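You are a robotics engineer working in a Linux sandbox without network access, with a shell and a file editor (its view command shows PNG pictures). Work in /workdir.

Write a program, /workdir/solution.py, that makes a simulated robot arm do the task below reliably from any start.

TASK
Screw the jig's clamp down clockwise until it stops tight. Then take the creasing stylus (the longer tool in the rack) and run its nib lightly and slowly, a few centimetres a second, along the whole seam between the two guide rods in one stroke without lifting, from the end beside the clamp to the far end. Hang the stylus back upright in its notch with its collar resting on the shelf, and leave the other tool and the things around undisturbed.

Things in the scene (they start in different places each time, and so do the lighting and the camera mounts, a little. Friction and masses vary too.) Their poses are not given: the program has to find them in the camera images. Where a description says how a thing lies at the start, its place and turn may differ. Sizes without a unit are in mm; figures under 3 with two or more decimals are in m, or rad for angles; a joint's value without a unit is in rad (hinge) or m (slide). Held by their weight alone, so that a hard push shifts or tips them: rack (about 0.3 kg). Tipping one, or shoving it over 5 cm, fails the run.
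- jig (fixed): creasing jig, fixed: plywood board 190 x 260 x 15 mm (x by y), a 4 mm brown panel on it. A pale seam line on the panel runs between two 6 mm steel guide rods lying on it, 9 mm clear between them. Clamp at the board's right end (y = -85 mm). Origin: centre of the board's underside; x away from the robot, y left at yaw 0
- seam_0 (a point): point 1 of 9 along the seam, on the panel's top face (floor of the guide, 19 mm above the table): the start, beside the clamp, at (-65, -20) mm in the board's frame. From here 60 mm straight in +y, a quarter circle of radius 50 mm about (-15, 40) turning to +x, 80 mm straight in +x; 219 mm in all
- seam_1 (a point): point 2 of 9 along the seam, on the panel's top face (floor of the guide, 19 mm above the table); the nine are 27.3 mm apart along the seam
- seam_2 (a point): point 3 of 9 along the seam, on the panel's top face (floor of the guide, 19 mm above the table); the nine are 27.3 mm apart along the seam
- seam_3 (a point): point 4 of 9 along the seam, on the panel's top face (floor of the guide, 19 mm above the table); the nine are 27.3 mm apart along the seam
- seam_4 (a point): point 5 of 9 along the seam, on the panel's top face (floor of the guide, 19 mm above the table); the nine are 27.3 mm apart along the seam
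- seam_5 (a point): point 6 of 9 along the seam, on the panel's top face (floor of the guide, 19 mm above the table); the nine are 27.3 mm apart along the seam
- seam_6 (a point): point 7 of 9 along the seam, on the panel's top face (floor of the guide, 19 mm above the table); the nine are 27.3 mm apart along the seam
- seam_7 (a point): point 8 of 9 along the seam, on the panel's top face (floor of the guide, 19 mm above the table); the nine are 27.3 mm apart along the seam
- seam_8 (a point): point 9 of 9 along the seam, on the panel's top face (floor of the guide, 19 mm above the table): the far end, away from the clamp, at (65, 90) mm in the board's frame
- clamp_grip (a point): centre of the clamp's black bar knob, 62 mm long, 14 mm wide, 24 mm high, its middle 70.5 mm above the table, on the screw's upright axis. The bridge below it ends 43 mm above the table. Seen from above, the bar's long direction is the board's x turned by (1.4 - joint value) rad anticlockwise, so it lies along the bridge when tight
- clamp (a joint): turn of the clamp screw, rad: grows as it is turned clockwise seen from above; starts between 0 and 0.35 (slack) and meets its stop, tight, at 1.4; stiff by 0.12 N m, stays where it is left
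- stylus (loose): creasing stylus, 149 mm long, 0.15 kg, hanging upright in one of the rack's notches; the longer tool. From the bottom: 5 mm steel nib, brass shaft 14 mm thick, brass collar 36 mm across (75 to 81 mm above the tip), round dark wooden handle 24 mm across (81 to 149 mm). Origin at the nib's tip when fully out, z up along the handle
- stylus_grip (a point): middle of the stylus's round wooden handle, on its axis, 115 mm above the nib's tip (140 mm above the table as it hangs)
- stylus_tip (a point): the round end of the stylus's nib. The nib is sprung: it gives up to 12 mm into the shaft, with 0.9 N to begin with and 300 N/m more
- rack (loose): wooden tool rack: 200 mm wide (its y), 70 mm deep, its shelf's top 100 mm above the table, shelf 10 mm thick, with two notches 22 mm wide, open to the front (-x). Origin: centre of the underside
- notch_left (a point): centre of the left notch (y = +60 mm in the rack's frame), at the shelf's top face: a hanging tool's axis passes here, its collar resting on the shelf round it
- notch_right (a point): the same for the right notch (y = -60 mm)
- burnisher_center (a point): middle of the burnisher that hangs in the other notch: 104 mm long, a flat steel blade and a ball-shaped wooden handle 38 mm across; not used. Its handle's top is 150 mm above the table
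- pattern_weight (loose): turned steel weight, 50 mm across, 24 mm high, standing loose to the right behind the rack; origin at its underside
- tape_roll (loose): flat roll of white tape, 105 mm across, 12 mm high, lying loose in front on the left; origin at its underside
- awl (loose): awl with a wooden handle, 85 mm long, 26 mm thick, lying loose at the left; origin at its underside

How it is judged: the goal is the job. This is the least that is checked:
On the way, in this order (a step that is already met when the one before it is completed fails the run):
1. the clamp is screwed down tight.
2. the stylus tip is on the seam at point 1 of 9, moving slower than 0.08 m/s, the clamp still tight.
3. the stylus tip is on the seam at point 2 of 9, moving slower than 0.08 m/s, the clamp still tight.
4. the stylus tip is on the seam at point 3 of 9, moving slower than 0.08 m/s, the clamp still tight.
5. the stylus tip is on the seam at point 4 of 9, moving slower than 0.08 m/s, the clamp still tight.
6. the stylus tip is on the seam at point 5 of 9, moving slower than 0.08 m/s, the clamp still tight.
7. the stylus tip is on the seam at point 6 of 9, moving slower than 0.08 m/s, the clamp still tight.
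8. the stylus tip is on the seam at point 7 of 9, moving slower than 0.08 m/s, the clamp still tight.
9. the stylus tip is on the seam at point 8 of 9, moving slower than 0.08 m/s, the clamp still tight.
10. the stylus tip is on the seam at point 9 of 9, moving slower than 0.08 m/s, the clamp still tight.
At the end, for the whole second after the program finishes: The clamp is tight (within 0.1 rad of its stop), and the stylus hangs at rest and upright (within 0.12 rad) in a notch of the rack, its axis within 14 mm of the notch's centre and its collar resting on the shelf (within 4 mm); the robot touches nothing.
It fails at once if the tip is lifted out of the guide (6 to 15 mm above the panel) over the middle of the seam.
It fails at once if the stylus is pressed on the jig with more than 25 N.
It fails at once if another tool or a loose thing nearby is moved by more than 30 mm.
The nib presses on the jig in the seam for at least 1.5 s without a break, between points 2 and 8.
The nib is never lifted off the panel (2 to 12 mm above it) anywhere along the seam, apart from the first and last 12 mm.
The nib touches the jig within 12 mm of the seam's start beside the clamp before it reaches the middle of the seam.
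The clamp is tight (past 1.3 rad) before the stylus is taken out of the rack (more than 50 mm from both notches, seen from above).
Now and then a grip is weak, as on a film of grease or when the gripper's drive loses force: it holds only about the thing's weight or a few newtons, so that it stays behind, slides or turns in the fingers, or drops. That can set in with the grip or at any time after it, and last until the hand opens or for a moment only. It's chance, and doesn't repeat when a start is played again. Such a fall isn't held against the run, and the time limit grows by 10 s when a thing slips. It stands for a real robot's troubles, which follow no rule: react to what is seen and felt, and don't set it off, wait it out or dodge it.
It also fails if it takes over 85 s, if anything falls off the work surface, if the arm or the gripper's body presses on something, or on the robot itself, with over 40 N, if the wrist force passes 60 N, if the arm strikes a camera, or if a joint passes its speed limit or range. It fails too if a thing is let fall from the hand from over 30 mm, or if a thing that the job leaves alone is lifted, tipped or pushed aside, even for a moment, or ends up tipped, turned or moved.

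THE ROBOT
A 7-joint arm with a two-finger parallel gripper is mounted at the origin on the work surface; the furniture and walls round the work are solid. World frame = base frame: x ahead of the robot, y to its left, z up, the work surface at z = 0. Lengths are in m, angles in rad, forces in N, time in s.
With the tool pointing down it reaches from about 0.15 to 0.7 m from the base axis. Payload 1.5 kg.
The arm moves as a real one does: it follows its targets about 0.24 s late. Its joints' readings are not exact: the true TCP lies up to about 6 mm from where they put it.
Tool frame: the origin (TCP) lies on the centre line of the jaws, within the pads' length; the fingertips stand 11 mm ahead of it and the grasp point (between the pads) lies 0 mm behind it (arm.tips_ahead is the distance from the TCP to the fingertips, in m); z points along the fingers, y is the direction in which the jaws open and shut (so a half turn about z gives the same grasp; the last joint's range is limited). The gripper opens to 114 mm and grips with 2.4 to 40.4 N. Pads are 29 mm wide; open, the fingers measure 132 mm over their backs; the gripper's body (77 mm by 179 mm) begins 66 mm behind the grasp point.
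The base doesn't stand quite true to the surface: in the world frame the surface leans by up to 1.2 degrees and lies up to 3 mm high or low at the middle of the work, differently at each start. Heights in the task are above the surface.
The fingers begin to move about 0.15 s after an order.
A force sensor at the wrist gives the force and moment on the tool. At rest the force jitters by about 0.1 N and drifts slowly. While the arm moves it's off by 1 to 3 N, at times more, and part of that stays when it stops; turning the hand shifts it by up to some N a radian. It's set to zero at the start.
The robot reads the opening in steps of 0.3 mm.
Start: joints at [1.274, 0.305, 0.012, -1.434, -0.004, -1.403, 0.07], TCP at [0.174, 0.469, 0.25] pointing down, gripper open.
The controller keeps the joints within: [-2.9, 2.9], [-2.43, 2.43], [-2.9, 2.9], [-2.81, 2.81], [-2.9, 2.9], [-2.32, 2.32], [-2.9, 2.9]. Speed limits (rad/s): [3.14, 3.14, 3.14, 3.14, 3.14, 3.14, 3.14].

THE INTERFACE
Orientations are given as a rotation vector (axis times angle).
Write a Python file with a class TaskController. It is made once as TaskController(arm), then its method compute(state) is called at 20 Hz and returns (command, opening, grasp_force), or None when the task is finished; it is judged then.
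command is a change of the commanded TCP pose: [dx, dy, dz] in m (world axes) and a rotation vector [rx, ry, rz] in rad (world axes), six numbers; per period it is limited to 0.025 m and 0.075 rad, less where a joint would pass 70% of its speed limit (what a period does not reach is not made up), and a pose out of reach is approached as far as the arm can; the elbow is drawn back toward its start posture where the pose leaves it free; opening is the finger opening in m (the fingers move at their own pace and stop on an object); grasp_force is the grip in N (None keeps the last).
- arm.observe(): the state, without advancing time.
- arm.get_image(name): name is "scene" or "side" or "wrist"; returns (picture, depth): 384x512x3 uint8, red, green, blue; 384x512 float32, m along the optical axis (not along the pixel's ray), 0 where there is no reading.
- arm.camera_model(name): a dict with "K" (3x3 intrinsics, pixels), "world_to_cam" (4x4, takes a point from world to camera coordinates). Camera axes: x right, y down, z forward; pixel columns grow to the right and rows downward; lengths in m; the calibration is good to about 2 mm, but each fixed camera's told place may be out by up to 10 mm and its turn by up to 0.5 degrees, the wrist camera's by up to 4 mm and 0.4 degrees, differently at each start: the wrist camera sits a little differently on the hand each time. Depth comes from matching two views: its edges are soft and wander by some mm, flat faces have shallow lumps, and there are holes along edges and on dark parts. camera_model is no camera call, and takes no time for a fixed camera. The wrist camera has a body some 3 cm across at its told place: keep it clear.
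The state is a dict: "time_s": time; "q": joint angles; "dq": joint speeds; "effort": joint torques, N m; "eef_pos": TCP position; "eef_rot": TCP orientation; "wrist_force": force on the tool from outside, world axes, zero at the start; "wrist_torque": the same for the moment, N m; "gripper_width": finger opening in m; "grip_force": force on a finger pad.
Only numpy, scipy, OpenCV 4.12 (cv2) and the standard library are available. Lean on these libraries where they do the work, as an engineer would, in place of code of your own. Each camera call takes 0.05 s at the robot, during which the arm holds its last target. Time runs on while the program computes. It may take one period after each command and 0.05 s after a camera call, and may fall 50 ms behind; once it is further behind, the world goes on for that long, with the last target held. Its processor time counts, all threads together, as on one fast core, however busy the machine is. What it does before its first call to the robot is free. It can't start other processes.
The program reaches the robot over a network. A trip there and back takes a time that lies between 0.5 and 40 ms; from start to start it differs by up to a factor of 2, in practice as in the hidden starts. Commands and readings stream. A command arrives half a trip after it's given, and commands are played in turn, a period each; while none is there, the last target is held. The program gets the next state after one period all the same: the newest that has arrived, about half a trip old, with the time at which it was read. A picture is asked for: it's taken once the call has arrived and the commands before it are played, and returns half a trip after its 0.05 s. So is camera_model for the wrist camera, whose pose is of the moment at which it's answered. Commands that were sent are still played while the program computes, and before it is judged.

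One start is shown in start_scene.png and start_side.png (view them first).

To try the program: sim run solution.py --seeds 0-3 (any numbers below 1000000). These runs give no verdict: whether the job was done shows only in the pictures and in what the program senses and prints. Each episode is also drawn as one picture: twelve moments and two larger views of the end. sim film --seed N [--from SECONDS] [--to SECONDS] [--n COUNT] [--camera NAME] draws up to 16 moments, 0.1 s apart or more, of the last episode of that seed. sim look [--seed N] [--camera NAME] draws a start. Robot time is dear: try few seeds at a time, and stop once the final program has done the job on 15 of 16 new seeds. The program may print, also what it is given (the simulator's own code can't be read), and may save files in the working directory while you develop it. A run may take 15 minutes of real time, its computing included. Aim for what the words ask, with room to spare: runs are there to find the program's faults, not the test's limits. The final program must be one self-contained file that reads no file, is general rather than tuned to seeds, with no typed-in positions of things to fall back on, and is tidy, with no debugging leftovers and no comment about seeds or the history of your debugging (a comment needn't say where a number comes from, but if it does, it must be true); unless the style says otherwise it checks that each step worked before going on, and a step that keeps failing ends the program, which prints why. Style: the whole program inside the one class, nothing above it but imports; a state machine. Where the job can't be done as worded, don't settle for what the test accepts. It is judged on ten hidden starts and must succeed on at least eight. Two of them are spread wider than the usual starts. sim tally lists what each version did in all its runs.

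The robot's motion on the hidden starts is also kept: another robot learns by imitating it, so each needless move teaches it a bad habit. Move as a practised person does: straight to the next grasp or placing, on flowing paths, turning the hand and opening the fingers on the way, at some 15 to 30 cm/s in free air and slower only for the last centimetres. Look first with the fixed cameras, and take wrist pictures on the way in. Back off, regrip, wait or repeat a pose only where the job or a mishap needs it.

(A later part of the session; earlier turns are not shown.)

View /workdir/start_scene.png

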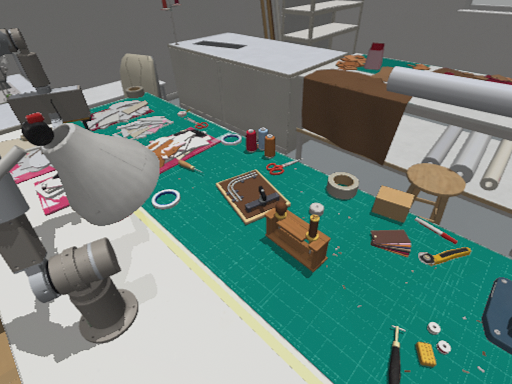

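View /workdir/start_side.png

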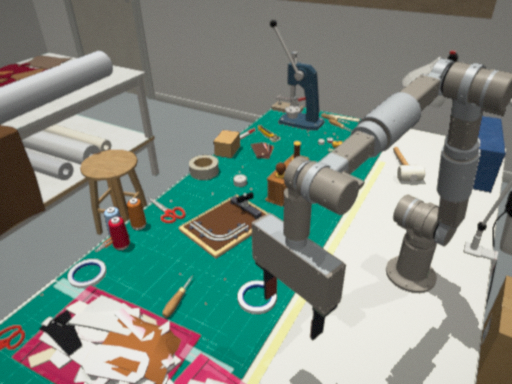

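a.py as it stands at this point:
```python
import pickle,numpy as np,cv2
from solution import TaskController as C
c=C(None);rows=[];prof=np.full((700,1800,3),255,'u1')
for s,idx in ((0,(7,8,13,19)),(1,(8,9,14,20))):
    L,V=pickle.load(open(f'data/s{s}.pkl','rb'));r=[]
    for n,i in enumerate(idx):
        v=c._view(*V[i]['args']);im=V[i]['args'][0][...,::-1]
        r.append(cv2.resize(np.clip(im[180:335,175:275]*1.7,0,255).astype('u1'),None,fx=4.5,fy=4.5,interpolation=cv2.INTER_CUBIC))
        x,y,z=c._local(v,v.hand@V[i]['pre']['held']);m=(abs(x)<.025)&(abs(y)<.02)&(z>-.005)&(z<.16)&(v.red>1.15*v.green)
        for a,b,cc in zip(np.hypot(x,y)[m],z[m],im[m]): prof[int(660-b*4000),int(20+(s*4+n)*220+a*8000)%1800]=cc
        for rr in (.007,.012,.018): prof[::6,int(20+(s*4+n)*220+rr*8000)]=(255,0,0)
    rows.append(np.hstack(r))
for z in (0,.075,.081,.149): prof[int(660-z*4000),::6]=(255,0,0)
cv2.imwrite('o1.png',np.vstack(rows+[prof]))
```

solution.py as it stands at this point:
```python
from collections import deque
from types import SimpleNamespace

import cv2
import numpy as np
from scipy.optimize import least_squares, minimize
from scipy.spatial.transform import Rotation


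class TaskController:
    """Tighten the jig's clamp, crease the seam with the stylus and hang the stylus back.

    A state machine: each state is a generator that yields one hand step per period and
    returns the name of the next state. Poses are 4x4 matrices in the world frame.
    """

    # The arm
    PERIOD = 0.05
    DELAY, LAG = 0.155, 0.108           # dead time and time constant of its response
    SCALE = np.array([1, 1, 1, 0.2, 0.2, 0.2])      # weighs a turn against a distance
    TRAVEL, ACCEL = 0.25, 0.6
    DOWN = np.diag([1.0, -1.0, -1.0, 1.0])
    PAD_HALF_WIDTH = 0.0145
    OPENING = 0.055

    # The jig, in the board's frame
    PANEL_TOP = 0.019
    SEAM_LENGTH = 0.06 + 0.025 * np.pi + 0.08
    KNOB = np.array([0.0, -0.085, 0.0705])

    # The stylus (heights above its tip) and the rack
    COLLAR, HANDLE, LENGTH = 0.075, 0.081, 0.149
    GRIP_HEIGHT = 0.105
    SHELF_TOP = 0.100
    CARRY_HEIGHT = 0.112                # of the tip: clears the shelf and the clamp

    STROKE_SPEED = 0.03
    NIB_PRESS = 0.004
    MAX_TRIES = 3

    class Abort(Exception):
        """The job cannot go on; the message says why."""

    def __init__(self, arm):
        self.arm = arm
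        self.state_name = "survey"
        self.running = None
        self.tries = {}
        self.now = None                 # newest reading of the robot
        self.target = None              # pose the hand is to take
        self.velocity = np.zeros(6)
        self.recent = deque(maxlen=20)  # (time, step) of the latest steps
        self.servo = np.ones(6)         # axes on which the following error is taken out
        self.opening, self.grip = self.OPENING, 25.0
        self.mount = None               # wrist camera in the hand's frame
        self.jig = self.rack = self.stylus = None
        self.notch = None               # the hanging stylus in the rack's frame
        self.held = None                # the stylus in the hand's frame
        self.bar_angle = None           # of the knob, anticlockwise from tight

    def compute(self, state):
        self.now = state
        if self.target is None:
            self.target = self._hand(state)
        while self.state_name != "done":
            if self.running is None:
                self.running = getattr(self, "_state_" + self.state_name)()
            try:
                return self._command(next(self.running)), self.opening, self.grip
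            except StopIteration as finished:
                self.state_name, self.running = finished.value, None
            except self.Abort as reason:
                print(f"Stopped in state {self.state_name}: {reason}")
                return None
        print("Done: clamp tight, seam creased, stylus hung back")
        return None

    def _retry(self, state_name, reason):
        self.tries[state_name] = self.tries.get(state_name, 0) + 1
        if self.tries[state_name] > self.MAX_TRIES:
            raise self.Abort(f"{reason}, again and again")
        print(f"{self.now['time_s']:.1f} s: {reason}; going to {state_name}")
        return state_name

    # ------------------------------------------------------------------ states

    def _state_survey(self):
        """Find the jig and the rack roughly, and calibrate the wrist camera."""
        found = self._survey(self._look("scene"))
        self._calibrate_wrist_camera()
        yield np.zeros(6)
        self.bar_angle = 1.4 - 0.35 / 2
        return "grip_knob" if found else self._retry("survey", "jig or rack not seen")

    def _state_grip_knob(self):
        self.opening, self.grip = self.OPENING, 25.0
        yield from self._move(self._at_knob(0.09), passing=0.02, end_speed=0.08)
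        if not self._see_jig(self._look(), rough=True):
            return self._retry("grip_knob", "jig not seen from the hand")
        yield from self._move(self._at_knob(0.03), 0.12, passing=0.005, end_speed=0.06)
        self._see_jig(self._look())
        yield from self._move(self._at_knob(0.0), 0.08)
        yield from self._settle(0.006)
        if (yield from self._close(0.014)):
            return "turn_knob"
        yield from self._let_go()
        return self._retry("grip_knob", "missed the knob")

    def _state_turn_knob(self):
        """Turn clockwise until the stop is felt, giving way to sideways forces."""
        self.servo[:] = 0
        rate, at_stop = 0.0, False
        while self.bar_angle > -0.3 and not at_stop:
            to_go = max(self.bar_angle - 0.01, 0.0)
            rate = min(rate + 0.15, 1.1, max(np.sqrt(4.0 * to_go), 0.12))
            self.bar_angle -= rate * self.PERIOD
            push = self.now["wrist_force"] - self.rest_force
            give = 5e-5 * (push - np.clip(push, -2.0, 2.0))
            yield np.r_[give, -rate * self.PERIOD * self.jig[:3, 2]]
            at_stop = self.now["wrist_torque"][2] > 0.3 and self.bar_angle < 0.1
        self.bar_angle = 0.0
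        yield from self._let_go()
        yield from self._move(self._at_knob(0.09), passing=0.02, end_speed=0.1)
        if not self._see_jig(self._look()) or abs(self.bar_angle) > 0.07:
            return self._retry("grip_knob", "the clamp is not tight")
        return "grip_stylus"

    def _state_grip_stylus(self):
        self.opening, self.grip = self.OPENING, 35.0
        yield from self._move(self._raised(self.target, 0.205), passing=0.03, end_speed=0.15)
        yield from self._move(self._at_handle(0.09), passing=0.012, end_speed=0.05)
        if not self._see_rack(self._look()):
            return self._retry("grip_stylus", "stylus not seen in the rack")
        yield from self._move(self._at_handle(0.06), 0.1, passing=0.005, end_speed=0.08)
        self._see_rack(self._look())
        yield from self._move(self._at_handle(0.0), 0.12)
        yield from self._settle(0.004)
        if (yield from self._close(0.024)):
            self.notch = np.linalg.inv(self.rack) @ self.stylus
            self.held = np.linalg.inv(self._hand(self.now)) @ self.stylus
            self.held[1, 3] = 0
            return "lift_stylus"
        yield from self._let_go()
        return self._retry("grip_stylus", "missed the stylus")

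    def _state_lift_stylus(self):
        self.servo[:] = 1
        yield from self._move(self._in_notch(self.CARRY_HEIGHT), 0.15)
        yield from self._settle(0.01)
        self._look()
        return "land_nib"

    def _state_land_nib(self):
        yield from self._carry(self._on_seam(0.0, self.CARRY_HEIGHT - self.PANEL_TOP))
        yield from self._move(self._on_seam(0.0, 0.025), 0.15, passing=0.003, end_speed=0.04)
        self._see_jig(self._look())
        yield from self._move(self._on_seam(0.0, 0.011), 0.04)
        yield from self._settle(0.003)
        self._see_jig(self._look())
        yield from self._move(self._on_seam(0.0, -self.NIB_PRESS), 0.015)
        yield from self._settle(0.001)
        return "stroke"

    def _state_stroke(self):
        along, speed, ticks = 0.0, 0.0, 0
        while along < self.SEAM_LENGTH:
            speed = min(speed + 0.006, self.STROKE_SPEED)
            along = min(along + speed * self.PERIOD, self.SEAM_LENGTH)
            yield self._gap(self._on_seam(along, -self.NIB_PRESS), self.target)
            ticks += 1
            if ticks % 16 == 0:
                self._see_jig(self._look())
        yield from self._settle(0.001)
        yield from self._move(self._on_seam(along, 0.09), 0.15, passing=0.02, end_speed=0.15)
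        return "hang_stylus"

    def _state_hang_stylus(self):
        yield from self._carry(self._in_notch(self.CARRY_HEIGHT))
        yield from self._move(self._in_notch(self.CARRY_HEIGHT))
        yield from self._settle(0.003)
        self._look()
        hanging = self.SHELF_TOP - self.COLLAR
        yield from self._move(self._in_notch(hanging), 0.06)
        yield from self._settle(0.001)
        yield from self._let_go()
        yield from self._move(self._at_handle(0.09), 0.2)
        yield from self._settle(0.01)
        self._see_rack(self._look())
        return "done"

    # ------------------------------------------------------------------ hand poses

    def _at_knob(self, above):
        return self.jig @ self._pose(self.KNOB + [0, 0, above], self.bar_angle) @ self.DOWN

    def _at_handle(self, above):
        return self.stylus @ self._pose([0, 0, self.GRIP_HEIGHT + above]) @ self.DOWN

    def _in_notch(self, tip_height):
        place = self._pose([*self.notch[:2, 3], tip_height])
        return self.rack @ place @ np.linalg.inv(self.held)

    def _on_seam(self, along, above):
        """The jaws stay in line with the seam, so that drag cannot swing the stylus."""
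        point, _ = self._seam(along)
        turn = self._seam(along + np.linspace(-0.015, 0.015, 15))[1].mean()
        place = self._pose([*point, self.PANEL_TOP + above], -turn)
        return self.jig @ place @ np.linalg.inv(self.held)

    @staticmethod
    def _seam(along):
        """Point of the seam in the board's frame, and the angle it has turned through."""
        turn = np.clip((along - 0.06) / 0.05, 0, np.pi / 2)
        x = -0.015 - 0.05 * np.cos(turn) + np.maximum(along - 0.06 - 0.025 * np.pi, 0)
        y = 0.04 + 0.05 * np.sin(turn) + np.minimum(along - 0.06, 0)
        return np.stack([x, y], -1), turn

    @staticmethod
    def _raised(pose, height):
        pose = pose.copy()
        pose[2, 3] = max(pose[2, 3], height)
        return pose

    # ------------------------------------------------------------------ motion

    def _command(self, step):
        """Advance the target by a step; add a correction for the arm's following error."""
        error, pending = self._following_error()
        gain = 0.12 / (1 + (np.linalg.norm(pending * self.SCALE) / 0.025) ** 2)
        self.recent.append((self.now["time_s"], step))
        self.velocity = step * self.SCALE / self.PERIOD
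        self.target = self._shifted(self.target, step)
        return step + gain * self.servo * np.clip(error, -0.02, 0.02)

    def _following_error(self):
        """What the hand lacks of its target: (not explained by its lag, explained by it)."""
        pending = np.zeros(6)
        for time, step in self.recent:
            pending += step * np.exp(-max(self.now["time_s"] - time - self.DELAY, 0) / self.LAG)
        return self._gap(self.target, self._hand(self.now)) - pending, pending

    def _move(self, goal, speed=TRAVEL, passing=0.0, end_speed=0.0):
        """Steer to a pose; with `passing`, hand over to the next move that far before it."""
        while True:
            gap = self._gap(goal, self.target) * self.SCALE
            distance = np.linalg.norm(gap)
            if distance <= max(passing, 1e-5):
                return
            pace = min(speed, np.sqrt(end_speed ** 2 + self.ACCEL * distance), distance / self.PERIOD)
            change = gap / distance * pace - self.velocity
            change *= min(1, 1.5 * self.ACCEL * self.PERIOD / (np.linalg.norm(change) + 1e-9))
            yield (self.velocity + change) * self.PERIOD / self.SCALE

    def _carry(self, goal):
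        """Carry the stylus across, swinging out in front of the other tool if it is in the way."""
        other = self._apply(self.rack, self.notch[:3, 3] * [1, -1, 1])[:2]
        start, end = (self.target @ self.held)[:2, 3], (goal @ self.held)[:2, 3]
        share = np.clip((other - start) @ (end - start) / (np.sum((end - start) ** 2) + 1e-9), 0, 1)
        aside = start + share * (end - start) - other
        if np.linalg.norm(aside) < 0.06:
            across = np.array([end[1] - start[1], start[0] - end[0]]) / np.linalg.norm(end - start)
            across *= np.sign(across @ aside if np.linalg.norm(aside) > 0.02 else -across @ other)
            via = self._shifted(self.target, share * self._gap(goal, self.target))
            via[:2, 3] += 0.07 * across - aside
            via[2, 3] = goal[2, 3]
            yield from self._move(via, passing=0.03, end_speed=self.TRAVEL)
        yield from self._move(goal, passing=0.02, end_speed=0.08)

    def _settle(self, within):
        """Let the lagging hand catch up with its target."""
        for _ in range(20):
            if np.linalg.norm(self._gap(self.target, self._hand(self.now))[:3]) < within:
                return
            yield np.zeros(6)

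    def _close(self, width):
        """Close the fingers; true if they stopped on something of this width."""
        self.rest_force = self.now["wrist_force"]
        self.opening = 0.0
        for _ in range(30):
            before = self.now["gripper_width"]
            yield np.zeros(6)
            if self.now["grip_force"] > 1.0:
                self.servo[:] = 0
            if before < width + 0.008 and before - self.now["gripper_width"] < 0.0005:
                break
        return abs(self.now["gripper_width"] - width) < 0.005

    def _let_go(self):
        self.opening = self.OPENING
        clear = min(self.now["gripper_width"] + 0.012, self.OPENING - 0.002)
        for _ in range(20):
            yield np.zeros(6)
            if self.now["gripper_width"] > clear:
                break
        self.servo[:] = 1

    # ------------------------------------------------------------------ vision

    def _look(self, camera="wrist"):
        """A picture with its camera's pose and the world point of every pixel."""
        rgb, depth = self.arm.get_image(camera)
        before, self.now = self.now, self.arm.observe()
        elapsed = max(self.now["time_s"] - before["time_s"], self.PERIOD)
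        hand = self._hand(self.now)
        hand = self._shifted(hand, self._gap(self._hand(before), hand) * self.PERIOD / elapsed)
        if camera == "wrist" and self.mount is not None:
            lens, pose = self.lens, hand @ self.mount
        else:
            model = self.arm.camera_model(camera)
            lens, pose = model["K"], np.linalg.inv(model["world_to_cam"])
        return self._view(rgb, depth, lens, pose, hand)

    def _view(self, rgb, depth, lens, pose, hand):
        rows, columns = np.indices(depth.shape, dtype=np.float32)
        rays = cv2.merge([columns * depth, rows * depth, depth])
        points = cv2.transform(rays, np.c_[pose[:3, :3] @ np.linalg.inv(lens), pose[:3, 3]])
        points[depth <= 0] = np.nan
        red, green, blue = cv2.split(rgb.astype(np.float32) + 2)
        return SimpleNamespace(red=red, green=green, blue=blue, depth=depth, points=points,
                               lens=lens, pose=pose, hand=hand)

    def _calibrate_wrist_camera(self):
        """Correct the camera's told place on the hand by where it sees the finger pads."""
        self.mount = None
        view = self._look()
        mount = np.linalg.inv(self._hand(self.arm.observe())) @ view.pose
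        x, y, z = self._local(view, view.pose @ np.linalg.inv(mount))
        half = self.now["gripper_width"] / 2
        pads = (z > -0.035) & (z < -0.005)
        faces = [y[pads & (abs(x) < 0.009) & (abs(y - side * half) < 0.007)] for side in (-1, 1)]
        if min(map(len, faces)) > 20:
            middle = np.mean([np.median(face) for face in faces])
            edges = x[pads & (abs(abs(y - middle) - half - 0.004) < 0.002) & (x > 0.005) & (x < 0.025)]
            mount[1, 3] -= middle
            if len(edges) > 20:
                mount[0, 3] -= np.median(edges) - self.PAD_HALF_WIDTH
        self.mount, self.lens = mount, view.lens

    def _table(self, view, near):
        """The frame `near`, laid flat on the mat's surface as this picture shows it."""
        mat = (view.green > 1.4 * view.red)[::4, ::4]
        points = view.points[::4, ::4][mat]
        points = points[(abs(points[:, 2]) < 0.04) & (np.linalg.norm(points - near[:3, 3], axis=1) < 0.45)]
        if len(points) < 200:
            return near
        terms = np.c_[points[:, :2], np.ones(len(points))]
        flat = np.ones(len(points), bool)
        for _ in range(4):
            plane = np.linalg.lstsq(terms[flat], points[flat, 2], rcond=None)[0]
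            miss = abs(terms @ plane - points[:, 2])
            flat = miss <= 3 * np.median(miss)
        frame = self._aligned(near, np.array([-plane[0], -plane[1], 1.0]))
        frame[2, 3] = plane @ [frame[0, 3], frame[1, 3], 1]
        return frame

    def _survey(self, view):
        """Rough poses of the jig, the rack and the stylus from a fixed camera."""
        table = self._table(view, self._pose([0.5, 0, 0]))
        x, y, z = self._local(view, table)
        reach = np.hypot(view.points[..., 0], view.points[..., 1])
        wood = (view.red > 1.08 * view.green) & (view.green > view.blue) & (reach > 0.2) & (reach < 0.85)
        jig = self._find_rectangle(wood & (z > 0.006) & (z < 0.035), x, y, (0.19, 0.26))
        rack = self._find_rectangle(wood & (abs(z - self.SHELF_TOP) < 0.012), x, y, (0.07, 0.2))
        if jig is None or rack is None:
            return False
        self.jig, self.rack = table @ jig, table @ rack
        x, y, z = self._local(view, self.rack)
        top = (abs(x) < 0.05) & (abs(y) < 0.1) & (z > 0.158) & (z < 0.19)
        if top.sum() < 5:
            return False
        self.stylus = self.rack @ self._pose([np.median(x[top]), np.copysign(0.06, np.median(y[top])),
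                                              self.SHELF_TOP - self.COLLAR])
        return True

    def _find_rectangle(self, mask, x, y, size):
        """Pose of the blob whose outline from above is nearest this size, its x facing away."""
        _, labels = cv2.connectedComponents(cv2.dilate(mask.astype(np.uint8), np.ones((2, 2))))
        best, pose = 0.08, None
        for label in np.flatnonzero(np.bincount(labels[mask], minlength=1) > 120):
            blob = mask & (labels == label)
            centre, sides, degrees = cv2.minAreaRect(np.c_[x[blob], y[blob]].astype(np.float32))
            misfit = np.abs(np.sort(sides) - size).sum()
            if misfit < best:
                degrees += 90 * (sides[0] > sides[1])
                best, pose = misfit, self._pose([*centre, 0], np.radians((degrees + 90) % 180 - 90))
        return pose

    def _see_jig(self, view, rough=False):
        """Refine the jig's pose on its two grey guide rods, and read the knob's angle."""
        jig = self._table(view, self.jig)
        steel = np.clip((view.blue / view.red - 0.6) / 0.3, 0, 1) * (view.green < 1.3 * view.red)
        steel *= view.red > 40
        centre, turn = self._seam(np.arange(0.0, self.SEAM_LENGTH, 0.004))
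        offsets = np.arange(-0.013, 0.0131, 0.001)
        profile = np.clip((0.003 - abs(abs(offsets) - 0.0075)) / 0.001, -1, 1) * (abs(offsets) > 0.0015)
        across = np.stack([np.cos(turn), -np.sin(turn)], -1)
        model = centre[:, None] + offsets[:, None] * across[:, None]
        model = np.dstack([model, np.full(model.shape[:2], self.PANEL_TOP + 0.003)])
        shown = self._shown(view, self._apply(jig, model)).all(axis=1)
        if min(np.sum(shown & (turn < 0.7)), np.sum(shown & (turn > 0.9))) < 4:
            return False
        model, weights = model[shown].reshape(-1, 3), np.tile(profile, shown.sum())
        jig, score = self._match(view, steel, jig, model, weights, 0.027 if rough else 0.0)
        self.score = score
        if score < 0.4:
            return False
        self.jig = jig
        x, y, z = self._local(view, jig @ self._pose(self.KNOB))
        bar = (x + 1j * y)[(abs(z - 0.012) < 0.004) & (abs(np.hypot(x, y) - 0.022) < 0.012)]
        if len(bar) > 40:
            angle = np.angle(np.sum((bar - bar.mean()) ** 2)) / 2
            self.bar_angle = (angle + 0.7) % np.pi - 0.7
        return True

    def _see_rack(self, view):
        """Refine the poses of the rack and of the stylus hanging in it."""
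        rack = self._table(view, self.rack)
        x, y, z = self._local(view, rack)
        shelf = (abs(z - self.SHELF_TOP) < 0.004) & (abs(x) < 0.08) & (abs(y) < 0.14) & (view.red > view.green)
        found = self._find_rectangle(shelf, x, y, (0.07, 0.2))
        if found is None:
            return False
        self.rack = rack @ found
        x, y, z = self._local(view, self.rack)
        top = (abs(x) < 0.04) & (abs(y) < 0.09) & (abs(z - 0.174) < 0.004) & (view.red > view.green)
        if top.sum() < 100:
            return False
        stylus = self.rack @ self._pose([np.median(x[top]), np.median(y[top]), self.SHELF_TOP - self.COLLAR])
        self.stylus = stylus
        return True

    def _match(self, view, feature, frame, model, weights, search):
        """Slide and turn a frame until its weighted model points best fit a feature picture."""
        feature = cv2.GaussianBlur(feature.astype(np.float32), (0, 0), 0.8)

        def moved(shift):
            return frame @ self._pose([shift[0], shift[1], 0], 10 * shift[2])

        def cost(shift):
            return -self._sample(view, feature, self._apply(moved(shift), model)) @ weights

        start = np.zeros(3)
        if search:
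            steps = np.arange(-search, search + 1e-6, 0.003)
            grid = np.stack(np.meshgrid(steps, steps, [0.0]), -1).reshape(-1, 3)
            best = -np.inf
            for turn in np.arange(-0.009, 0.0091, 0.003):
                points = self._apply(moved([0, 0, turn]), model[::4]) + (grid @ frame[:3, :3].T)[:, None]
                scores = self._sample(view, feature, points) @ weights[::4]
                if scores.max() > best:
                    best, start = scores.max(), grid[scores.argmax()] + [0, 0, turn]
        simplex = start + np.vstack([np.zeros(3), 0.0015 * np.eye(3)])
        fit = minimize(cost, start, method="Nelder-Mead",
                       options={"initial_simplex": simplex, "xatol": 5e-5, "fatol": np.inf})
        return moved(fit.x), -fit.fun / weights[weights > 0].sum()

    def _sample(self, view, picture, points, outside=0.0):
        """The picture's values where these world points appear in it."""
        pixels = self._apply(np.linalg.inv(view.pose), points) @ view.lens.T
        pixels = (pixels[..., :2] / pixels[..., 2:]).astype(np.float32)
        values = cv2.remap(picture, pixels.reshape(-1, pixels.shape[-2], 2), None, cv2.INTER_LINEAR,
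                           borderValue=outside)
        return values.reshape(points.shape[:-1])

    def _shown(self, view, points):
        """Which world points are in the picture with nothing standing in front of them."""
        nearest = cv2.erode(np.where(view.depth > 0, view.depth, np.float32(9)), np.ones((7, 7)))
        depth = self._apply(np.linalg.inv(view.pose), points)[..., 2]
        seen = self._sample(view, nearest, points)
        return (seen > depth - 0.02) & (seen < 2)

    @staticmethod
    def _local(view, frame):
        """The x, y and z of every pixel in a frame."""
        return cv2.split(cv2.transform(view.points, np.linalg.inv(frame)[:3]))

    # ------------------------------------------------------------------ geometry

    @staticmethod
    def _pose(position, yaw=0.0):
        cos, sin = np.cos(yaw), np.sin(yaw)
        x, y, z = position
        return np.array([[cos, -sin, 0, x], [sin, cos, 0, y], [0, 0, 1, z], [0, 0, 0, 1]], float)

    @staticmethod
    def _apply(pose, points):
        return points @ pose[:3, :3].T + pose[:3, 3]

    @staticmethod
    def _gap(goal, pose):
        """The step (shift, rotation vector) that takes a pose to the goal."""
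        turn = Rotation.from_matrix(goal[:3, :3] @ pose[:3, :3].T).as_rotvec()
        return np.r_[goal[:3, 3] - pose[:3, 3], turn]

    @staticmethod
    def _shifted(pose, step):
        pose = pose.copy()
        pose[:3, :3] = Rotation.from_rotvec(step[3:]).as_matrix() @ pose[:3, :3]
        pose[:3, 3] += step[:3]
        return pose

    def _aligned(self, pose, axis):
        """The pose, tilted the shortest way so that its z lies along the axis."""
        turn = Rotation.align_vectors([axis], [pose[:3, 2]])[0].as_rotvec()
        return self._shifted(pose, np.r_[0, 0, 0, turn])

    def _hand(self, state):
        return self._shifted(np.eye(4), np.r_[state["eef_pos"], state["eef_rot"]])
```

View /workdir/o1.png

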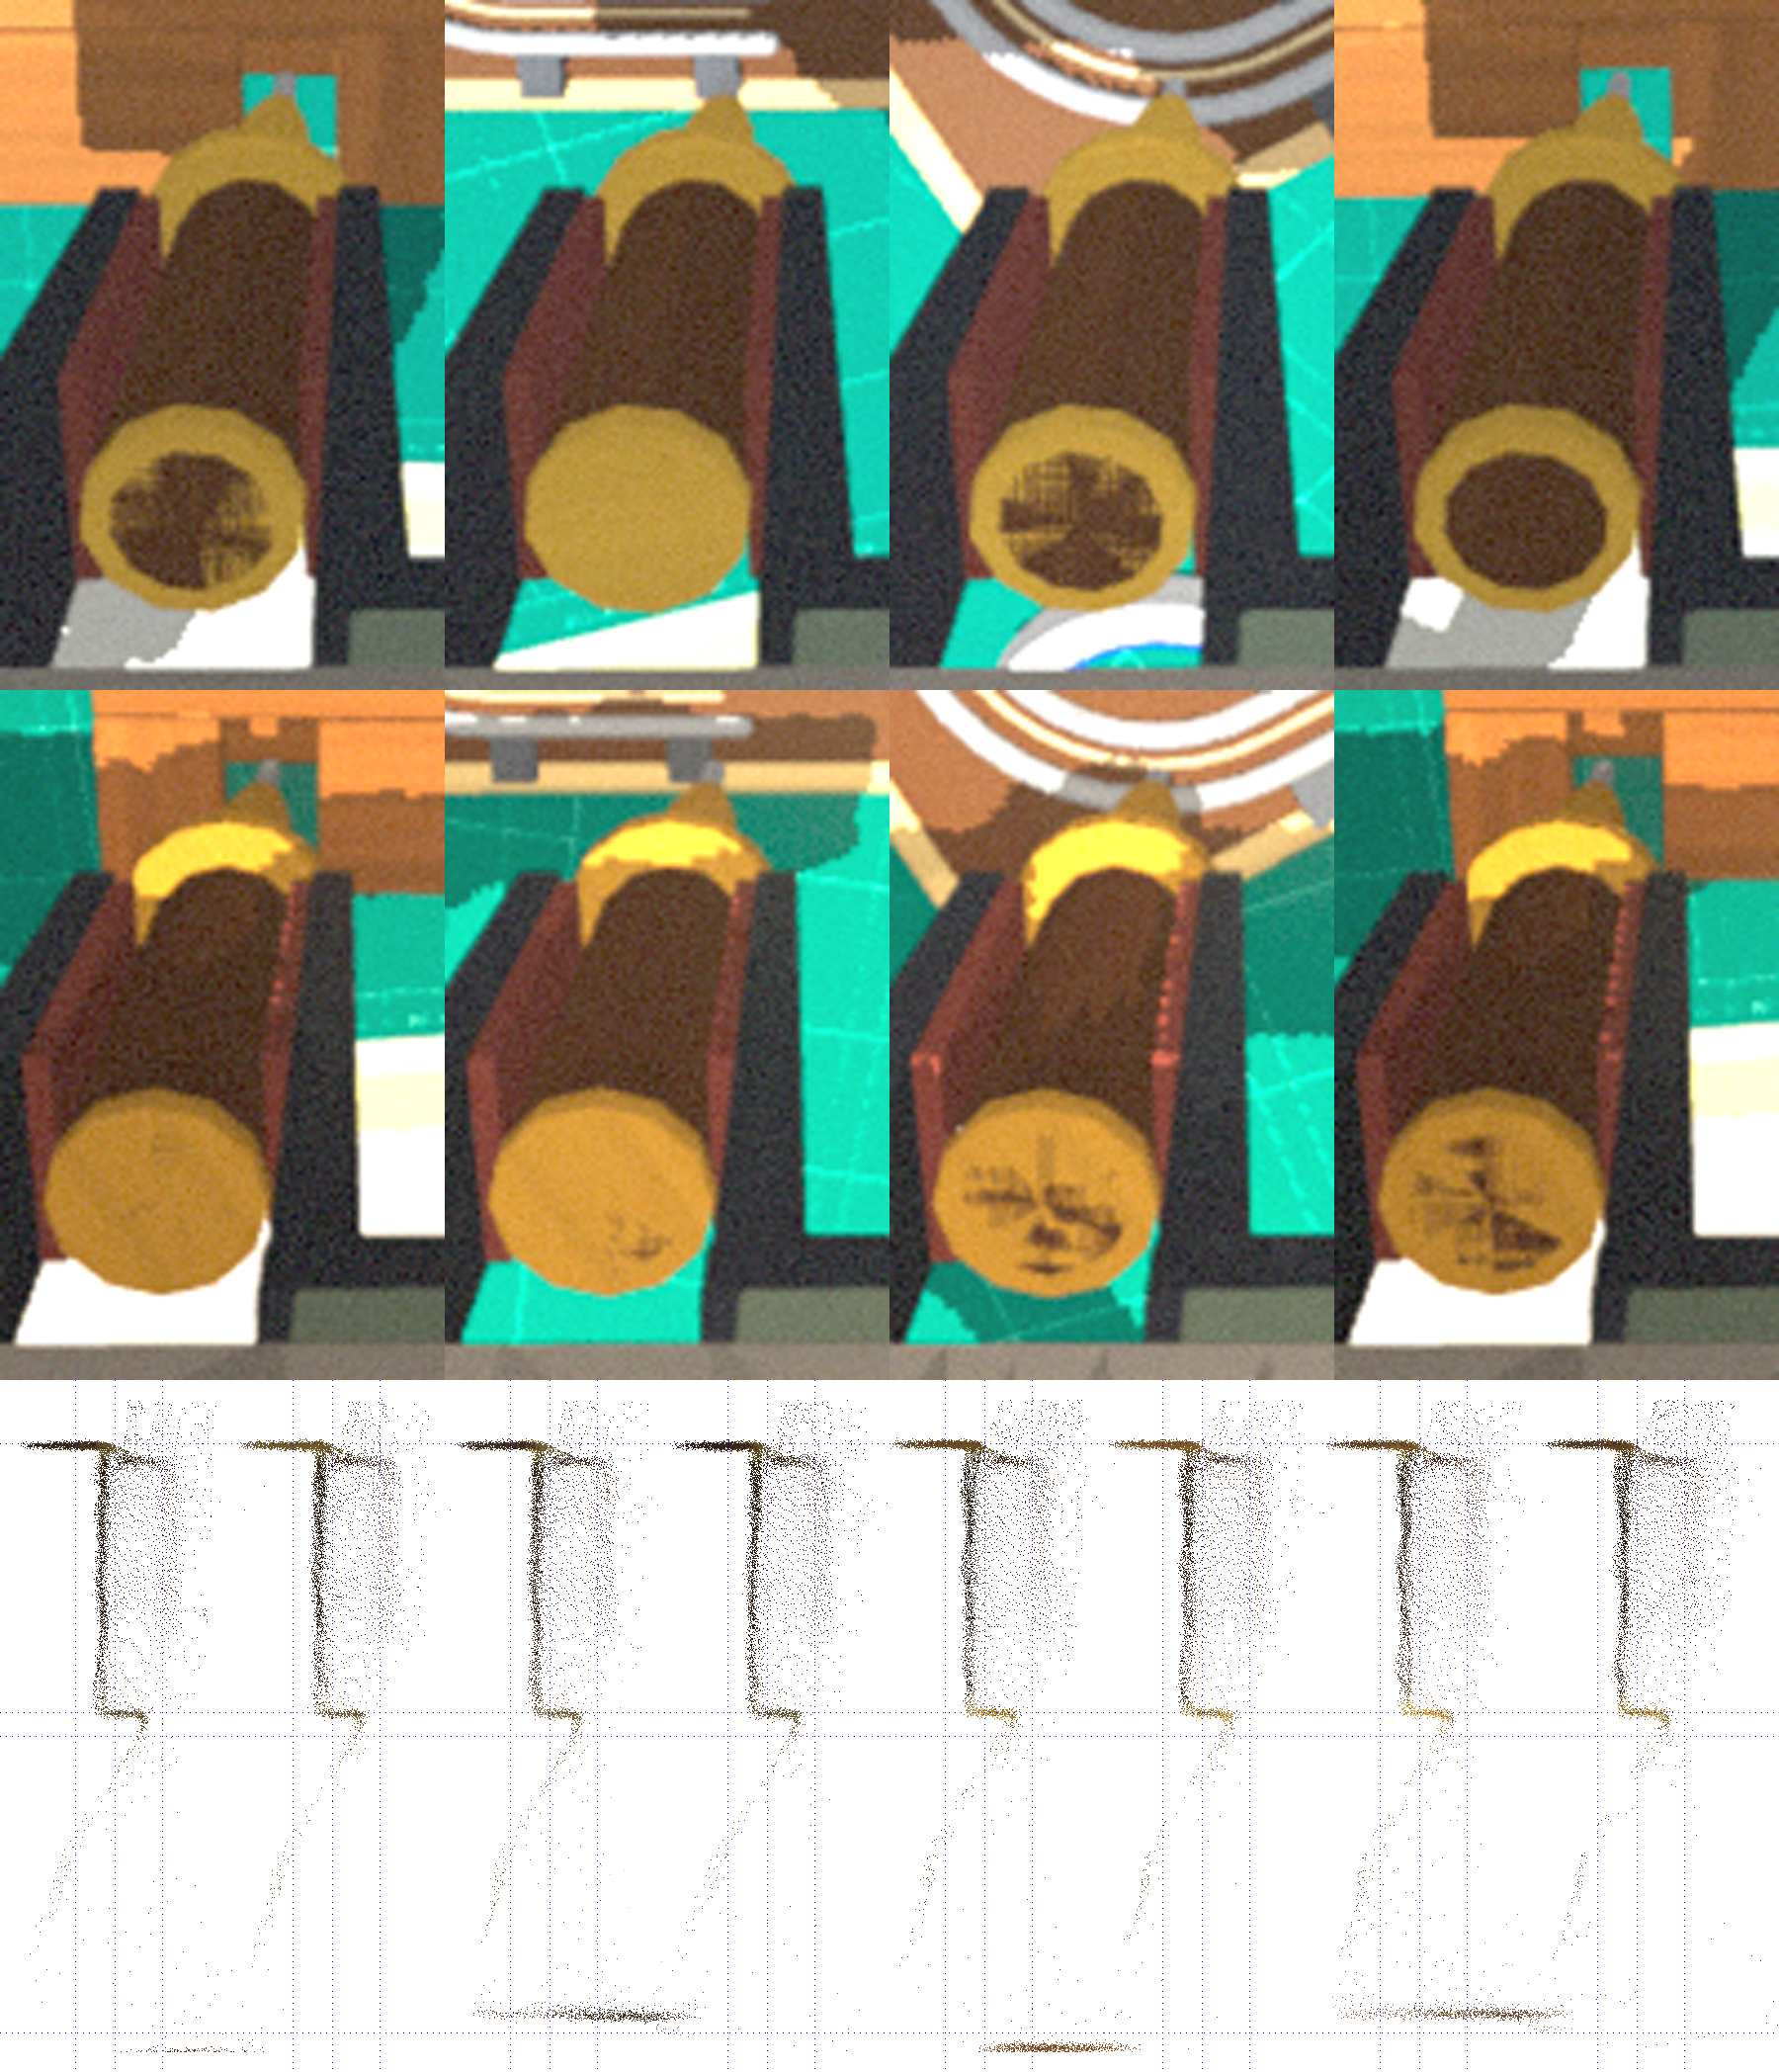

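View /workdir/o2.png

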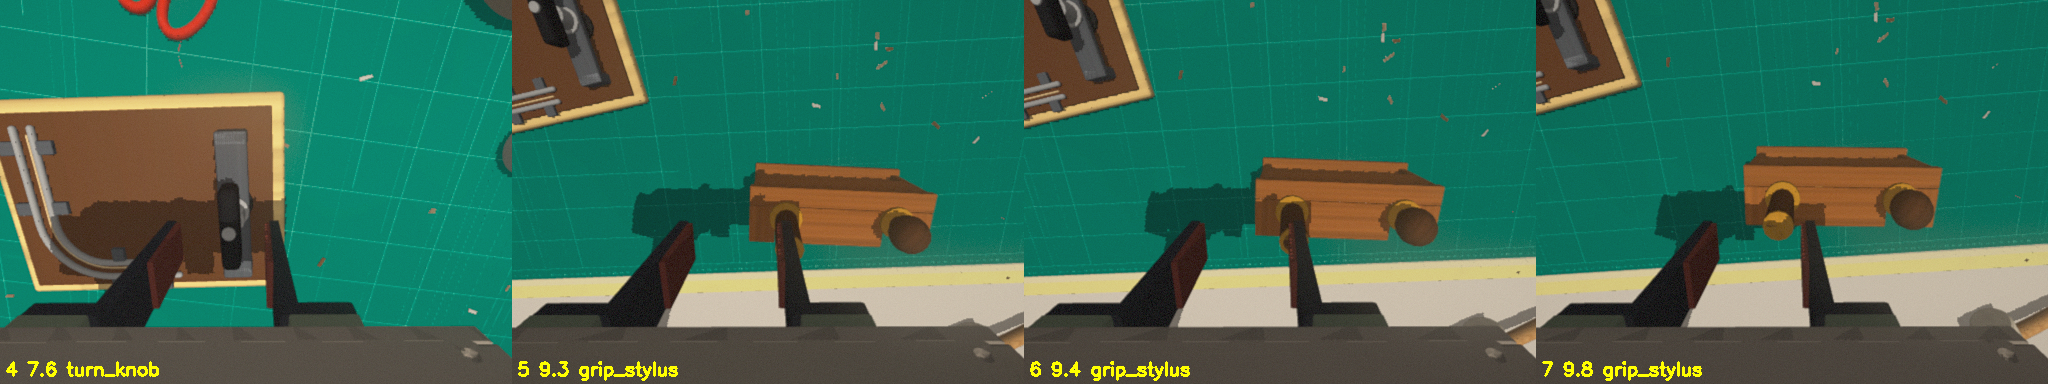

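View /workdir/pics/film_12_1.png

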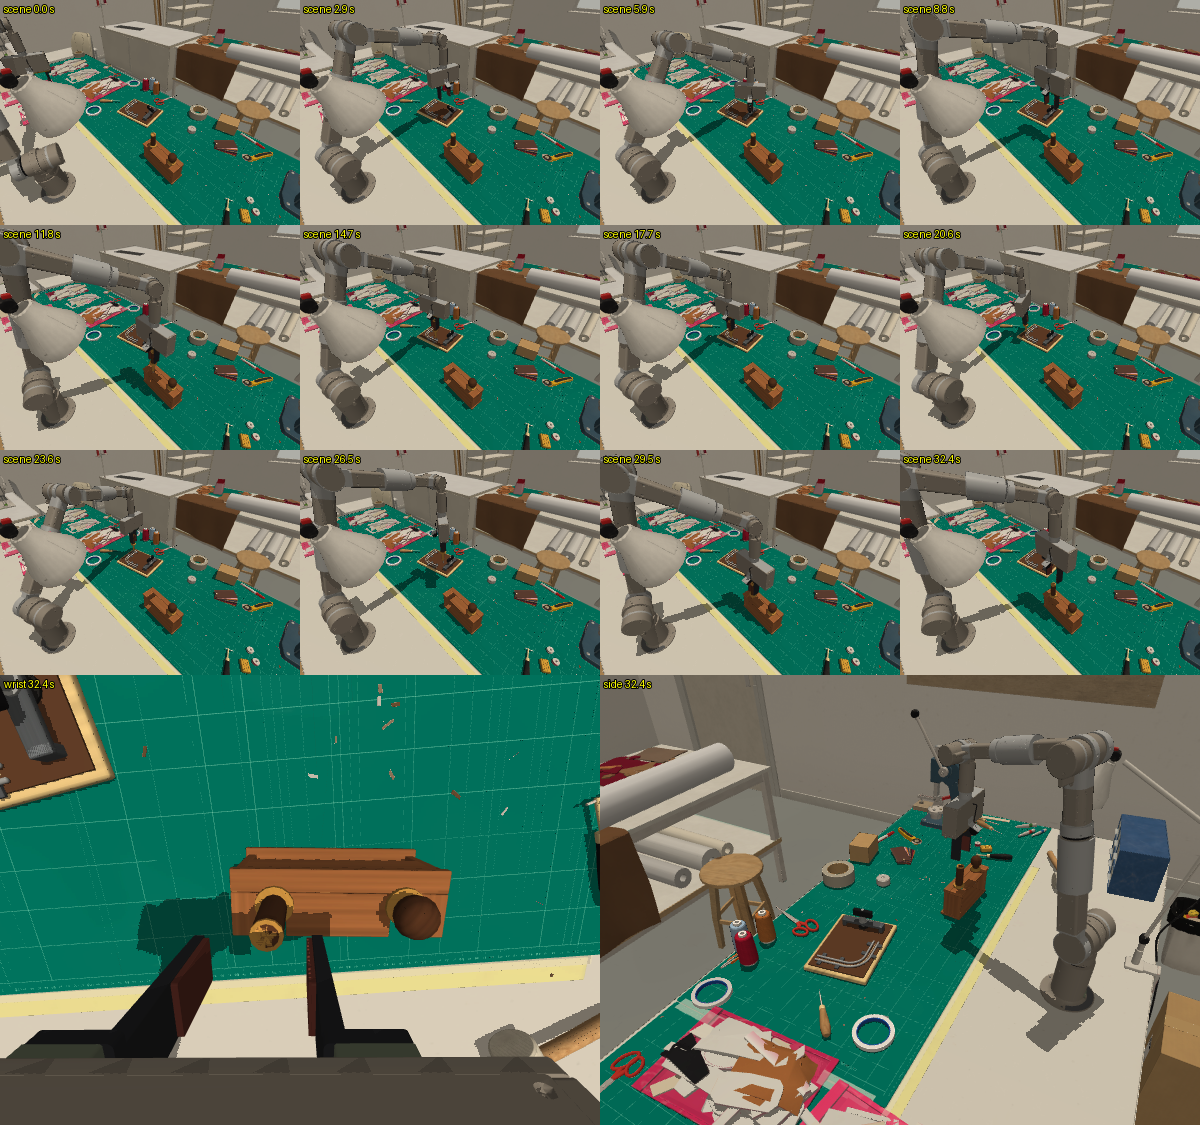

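```bash
cd /workdir; cat > ed.py <<'E'
import re
def rep(name,new):
    s=open('solution.py').read()
    m=re.search(r'(    @staticmethod\n)?    def %s\(.*?(?=\n    def |\n    @static|\n    # ----|\Z)'%name,s,re.S)
    assert m,name
    open('solution.py','w').write(s[:m.start()]+new.strip('\n')+'\n'+s[m.end():])
def sub(a,b):
    s=open('solution.py').read();assert s.count(a)==1,(a,s.count(a));open('solution.py','w').write(s.replace(a,b))
E
cat > e.py <<'E'
from ed import *
sub('''    COLLAR, HANDLE, LENGTH = 0.075, 0.081, 0.149
''','''    COLLAR, LENGTH = 0.075, 0.149
    STYLUS_PARTS = ((0.006, 0.015, 0.075), (0.017, 0.075, 0.081), (0.0113, 0.081, 0.149))   # radius, from, to
''')
sub('''    CARRY_HEIGHT = 0.112  ''','''    HANGING = SHELF_TOP - COLLAR        # height of the tip in the rack
    CARRY_HEIGHT = 0.118  ''')
sub('''        self.notch = None               # the hanging stylus in the rack's frame
''','''        self.notch_y = None             # of the stylus's notch in the rack's frame
        self.creased = False
''')
sub('''        while self.state_name != "done":
''','''        if self.held is not None and state["gripper_width"] < 0.01:
            self.held, self.running = None, None
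            print(f"{state['time_s']:.1f} s: the stylus has left the fingers")
            self.state_name = "find_stylus"
        while self.state_name != "done":
''')
sub('give = 5e-5 *','give = 2e-5 *')
sub('''        if (yield from self._close(0.014)):''','''        if (yield from self._close(0.014)):''')
sub('''            if self.now["grip_force"] > 1.0:
                self.servo[:] = 0
''','''            if self.now["gripper_width"] < width + 0.03:
                self.servo[:] = 0
''')
sub('''        self.opening, self.grip = self.OPENING, 25.0
        yield from self._move(self._at_knob(0.09)''','''        self.opening, self.grip = self.OPENING, 20.0
        yield from self._move(self._at_knob(0.09)''')
rep('_state_grip_stylus','''
    def _state_grip_stylus(self):
        self.opening, self.grip = self.OPENING, 35.0
        yield from self._move(self._raised(self.target, 0.205), passing=0.03, end_speed=0.15)
        yield from self._move(self._at_handle(0.095, 0.015), passing=0.012, end_speed=0.05)
        self._see_rack(self._look())
        yield from self._move(self._at_handle(0.055, 0.005), 0.1, passing=0.005, end_speed=0.06)
        view = self._look()
        if not (self._see_rack(view) and self._see_hanging(view)):
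            return self._retry("grip_stylus", "stylus not seen in the rack")
        yield from self._move(self._at_handle(0.0), 0.12)
        yield from self._settle(0.004)
        if (yield from self._close(0.024)):
            self.held = np.linalg.inv(self._hand(self.now)) @ self.stylus
            self.held[1, 3] = 0
            return "lift_stylus"
        yield from self._let_go()
        return self._retry("grip_stylus", "missed the stylus")
''')
rep('_state_lift_stylus','''
    def _state_lift_stylus(self):
        self.servo[:] = 1
        yield from self._move(self._at_handle(0.06), 0.15, passing=0.005, end_speed=0.15)
        self._see_held(self._look())
        yield from self._move(self._in_notch(self.CARRY_HEIGHT), 0.15, passing=0.006, end_speed=0.05)
        self._see_held(self._look())
        return "land_nib"

    def _state_find_stylus(self):
        for _ in range(20):
            yield np.zeros(6)
        self._look(); self._look("scene"); self._look("side")
        raise self.Abort("lost")
''')
sub('''        self._see_jig(self._look())
        yield from self._move(self._on_seam(0.0, 0.011), 0.04)
        yield from self._settle(0.003)
        self._see_jig(self._look())
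''','''        self._see_work()
        yield from self._move(self._on_seam(0.0, 0.011), 0.04)
        yield from self._settle(0.003)
        self._see_work()
''')
sub('''            if ticks % 16 == 0:
                self._see_jig(self._look())
''','''            if ticks % 16 == 0:
                self._see_work()
''')
rep('_state_hang_stylus','''
    def _state_hang_stylus(self):
        self._see_held(self._look())
        yield from self._carry(self._in_notch(self.CARRY_HEIGHT))
        yield from self._move(self._in_notch(self.CARRY_HEIGHT))
        yield from self._settle(0.006)
        view = self._look()
        self._see_held(view)
        self._see_rack(view)
        yield from self._move(self._in_notch(self.HANGING), 0.08)
        yield from self._settle(0.001)
        yield from self._let_go()
        yield from self._move(self._at_handle(0.09), 0.2)
        yield from self._settle(0.01)
        view = self._look()
        print(self._see_rack(view), self._see_hanging(view))
        return "done"

    def _see_work(self):
        view = self._look()
        self._see_held(view)
        return self._see_jig(view)
''')
sub('''    def _let_go(self):
        self.opening = self.OPENING
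''','''    def _let_go(self):
        self.opening, self.held = self.OPENING, None
''')
rep('_at_handle','''
    def _at_handle(self, above, before=0.0):
        return self.stylus @ self._pose([-before, 0, self.GRIP_HEIGHT + above]) @ self.DOWN
''')
sub('self._pose([*self.notch[:2, 3], tip_height])','self._pose([0, self.notch_y, tip_height])')
sub('self._apply(self.rack, self.notch[:3, 3] * [1, -1, 1])[:2]','self._apply(self.rack, np.array([0, -self.notch_y, 0]))[:2]')
sub('''        self.stylus = self.rack @ self._pose([np.median(x[top]), np.copysign(0.06, np.median(y[top])),
                                              self.SHELF_TOP - self.COLLAR])
''','''        self.notch_y = np.copysign(0.06, np.median(y[top]))
        self.stylus = self.rack @ self._pose([0, self.notch_y, self.HANGING])
''')
sub('(0.19, 0.26))','(0.19, 0.26), 0.08)')
sub('''0.012), x, y, (0.07, 0.2))''','''0.012), x, y, (0.07, 0.2), 0.08)''')
sub('def _find_rectangle(self, mask, x, y, size):','def _find_rectangle(self, mask, x, y, size, tolerance):')
sub('best, pose = 0.08, None','best, pose = tolerance, None')
rep('_see_rack','''
    def _see_rack(self, view):
        """Refine the rack's pose on the outline of its shelf."""
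        rack = self._table(view, self.rack)
        x, y, z = self._local(view, rack)
        shelf = (abs(z - self.SHELF_TOP) < 0.004) & (abs(x) < 0.08) & (abs(y) < 0.14) & (view.red > view.green)
        shelf = cv2.morphologyEx(shelf.astype(np.uint8), cv2.MORPH_OPEN, np.ones((3, 3))) > 0
        found = self._find_rectangle(shelf, x, y, (0.07, 0.2), 0.012)
        if found is None:
            return False
        self.rack = rack @ found
        self.stylus = self.rack @ self._pose([0, self.notch_y, self.HANGING])
        return True

    def _see_hanging(self, view):
        """True if the stylus's top is where it belongs over its notch; refines its pose."""
        notch = self.rack @ self._pose([0, self.notch_y, self.HANGING])
        x, y, z = self._local(view, notch)
        top = (np.hypot(x, y) < 0.03) & (abs(z - self.LENGTH) < 0.003) & (view.red > 1.1 * view.green)
        if top.sum() < 100:
            return False
        offset = [np.median(x[top]), np.median(y[top]), 0]
        self.stylus = notch @ self._pose(offset)
        return np.linalg.norm(offset) < 0.012

    def _see_held(self, view):
        """Measure how the stylus sits in the fingers; true if it has slid or turned there."""
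        x, y, z = self._local(view, view.hand)
        near = (abs(y) < 0.008) & (z > -0.062) & (np.hypot(x, z) < 0.08) & (view.red > 1.15 * view.green)
        points = np.c_[x[near], y[near], z[near]]
        points = points[::len(points) // 400 + 1]

        def seated(seat):
            aside, height, pitch = seat
            turn = self._shifted(np.eye(4), np.array([0, 0, 0, 0, pitch, 0]))
            return turn @ self.DOWN @ self._pose([-aside, 0, -height])

        def misfit(seat):
            return self._off_stylus(self._apply(np.linalg.inv(seated(seat)), points))

        aside, _, height = np.linalg.inv(self.held)[:3, 3]
        before = np.array([aside, height, np.arctan2(-self.held[0, 2], -self.held[2, 2])])
        fit = least_squares(misfit, before, loss="cauchy", f_scale=0.001, x_scale=[1, 1, 20], max_nfev=25)
        self.dbg = (before, fit.x, np.mean(abs(fit.fun) < 0.0015), len(points), seated(fit.x)[:3, 3] - self.held[:3, 3])
        return False

    def _off_stylus(self, points):
        """Signed distance from the stylus's surface of points given in its frame."""
        radial, height = np.hypot(points[..., 0], points[..., 1]), points[..., 2]
        return np.min([np.maximum(radial - radius, np.maximum(low - height, height - high))
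                       for radius, low, high in self.STYLUS_PARTS], axis=0)
''')
E
python e.py
cat > held.py <<'E'
import pickle,numpy as np,sys,time
from solution import TaskController as C
np.set_printoptions(precision=1,suppress=True,linewidth=170,floatmode='fixed')
for s in sys.argv[1:]:
    L,V=pickle.load(open(f'data/s{s}.pkl','rb'));print('seed',s)
    for i,v in enumerate(V):
        if v['pre']['held'] is None or v['st']['gripper_width']>.03: continue
        c=C(None);c.held=v['pre']['held'];vw=c._view(*v['args']);t=time.time();r=c._see_held(vw);d=c.dbg
        print(i,'%.1f %-11s'%(v['t'],v['state']),r,d[0]*1e3,d[1]*1e3,'%.2f'%d[2],d[3],d[4]*1e3,'%.3f'%(time.time()-t))
E
python held.py 0 1
```

```text
seed 0
7 12.0 lift_stylus False [ -0.3 103.3   2.6] [  0.7 103.9   2.0] 0.98 395 [-1.1  0.0  0.6] 0.021
8 14.4 land_nib    False [ -0.3 103.3   2.6] [  0.8 103.8   1.3] 0.98 397 [-1.3  0.0  0.5] 0.010
9 15.0 land_nib    False [ -0.3 103.3   2.6] [  0.8 103.8   1.8] 0.97 396 [-1.2  0.0  0.5] 0.010
10 17.1 stroke      False [ -0.3 103.3   2.6] [  1.0 103.8  -3.3] 0.96 399 [-1.9  0.0  0.5] 0.009
11 18.0 stroke      False [ -0.3 103.3   2.6] [  0.8 103.9  -3.1] 0.97 398 [-1.7  0.0  0.6] 0.010
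12 18.9 stroke      False [ -0.3 103.3   2.6] [  0.7 103.8   1.3] 0.97 399 [-1.2  0.0  0.5] 0.009
13 19.7 stroke      False [ -0.3 103.3   2.6] [  0.8 103.9   1.9] 0.96 400 [-1.2  0.0  0.6] 0.010
14 20.6 stroke      False [ -0.3 103.3   2.6] [  0.8 103.8  -0.6] 0.97 398 [-1.5  0.0  0.5] 0.011
15 21.4 stroke      False [ -0.3 103.3   2.6] [  0.6 103.9   8.8] 0.97 399 [-0.3  0.0  0.7] 0.010
16 22.3 stroke      False [ -0.3 103.3   2.6] [  0.8 103.9   1.6] 0.97 397 [-1.2  0.0  0.6] 0.010
17 23.2 stroke      False [ -0.3 103.3   2.6] [  0.8 103.9   2.1] 0.97 395 [-1.2  0.0  0.6] 0.011
18 24.0 stroke      False [ -0.3 103.3   2.6] [  0.8 104.0   2.6] 0.97 398 [-1.1  0.0  0.7] 0.009
19 28.1 hang_stylus False [ -0.3 103.3   2.6] [  0.8 104.0   1.9] 0.96 396 [-1.2  0.0  0.7] 0.011
seed 1
8 12.1 lift_stylus False [ -0.3 104.4   2.9] [  1.1 104.7   2.4] 0.96 385 [-1.4  0.0  0.3] 0.010
9 14.2 land_nib    False [ -0.3 104.4   2.9] [  1.1 104.7  -3.3] 0.97 384 [-2.1  0.0  0.4] 0.008
10 14.8 land_nib    False [ -0.3 104.4   2.9] [  1.0 104.8  -1.3] 0.97 383 [-1.8  0.0  0.4] 0.009
11 17.0 stroke      False [ -0.3 104.4   2.9] [  0.9 104.8   1.9] 0.97 388 [-1.3  0.0  0.4] 0.010
12 17.9 stroke      False [ -0.3 104.4   2.9] [  1.1 104.8   2.2] 0.97 389 [-1.5  0.0  0.4] 0.009
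13 18.7 stroke      False [ -0.3 104.4   2.9] [  1.1 104.7   1.5] 0.98 387 [-1.6  0.0  0.4] 0.009
14 19.6 stroke      False [ -0.3 104.4   2.9] [  1.1 104.7   4.4] 0.96 388 [-1.2  0.0  0.3] 0.010
15 20.4 stroke      False [ -0.3 104.4   2.9] [  1.0 104.8  -2.0] 0.98 389 [-1.9  0.0  0.4] 0.009
16 21.3 stroke      False [ -0.3 104.4   2.9] [  0.9 104.9   6.7] 0.96 386 [-0.8  0.0  0.5] 0.010
17 22.1 stroke      False [ -0.3 104.4   2.9] [  1.0 104.8   0.8] 0.97 388 [-1.6  0.0  0.4] 0.008
18 23.0 stroke      False [ -0.3 104.4   2.9] [  0.9 104.8   2.4] 0.96 387 [-1.3  0.0  0.4] 0.007
19 23.8 stroke      False [ -0.3 104.4   2.9] [  0.8 104.9   6.8] 0.97 386 [-0.8  0.0  0.5] 0.008
20 27.8 hang_stylus False [ -0.3 104.4   2.9] [  0.9 104.6   2.0] 0.97 381 [-1.3  0.0  0.2] 0.008
```

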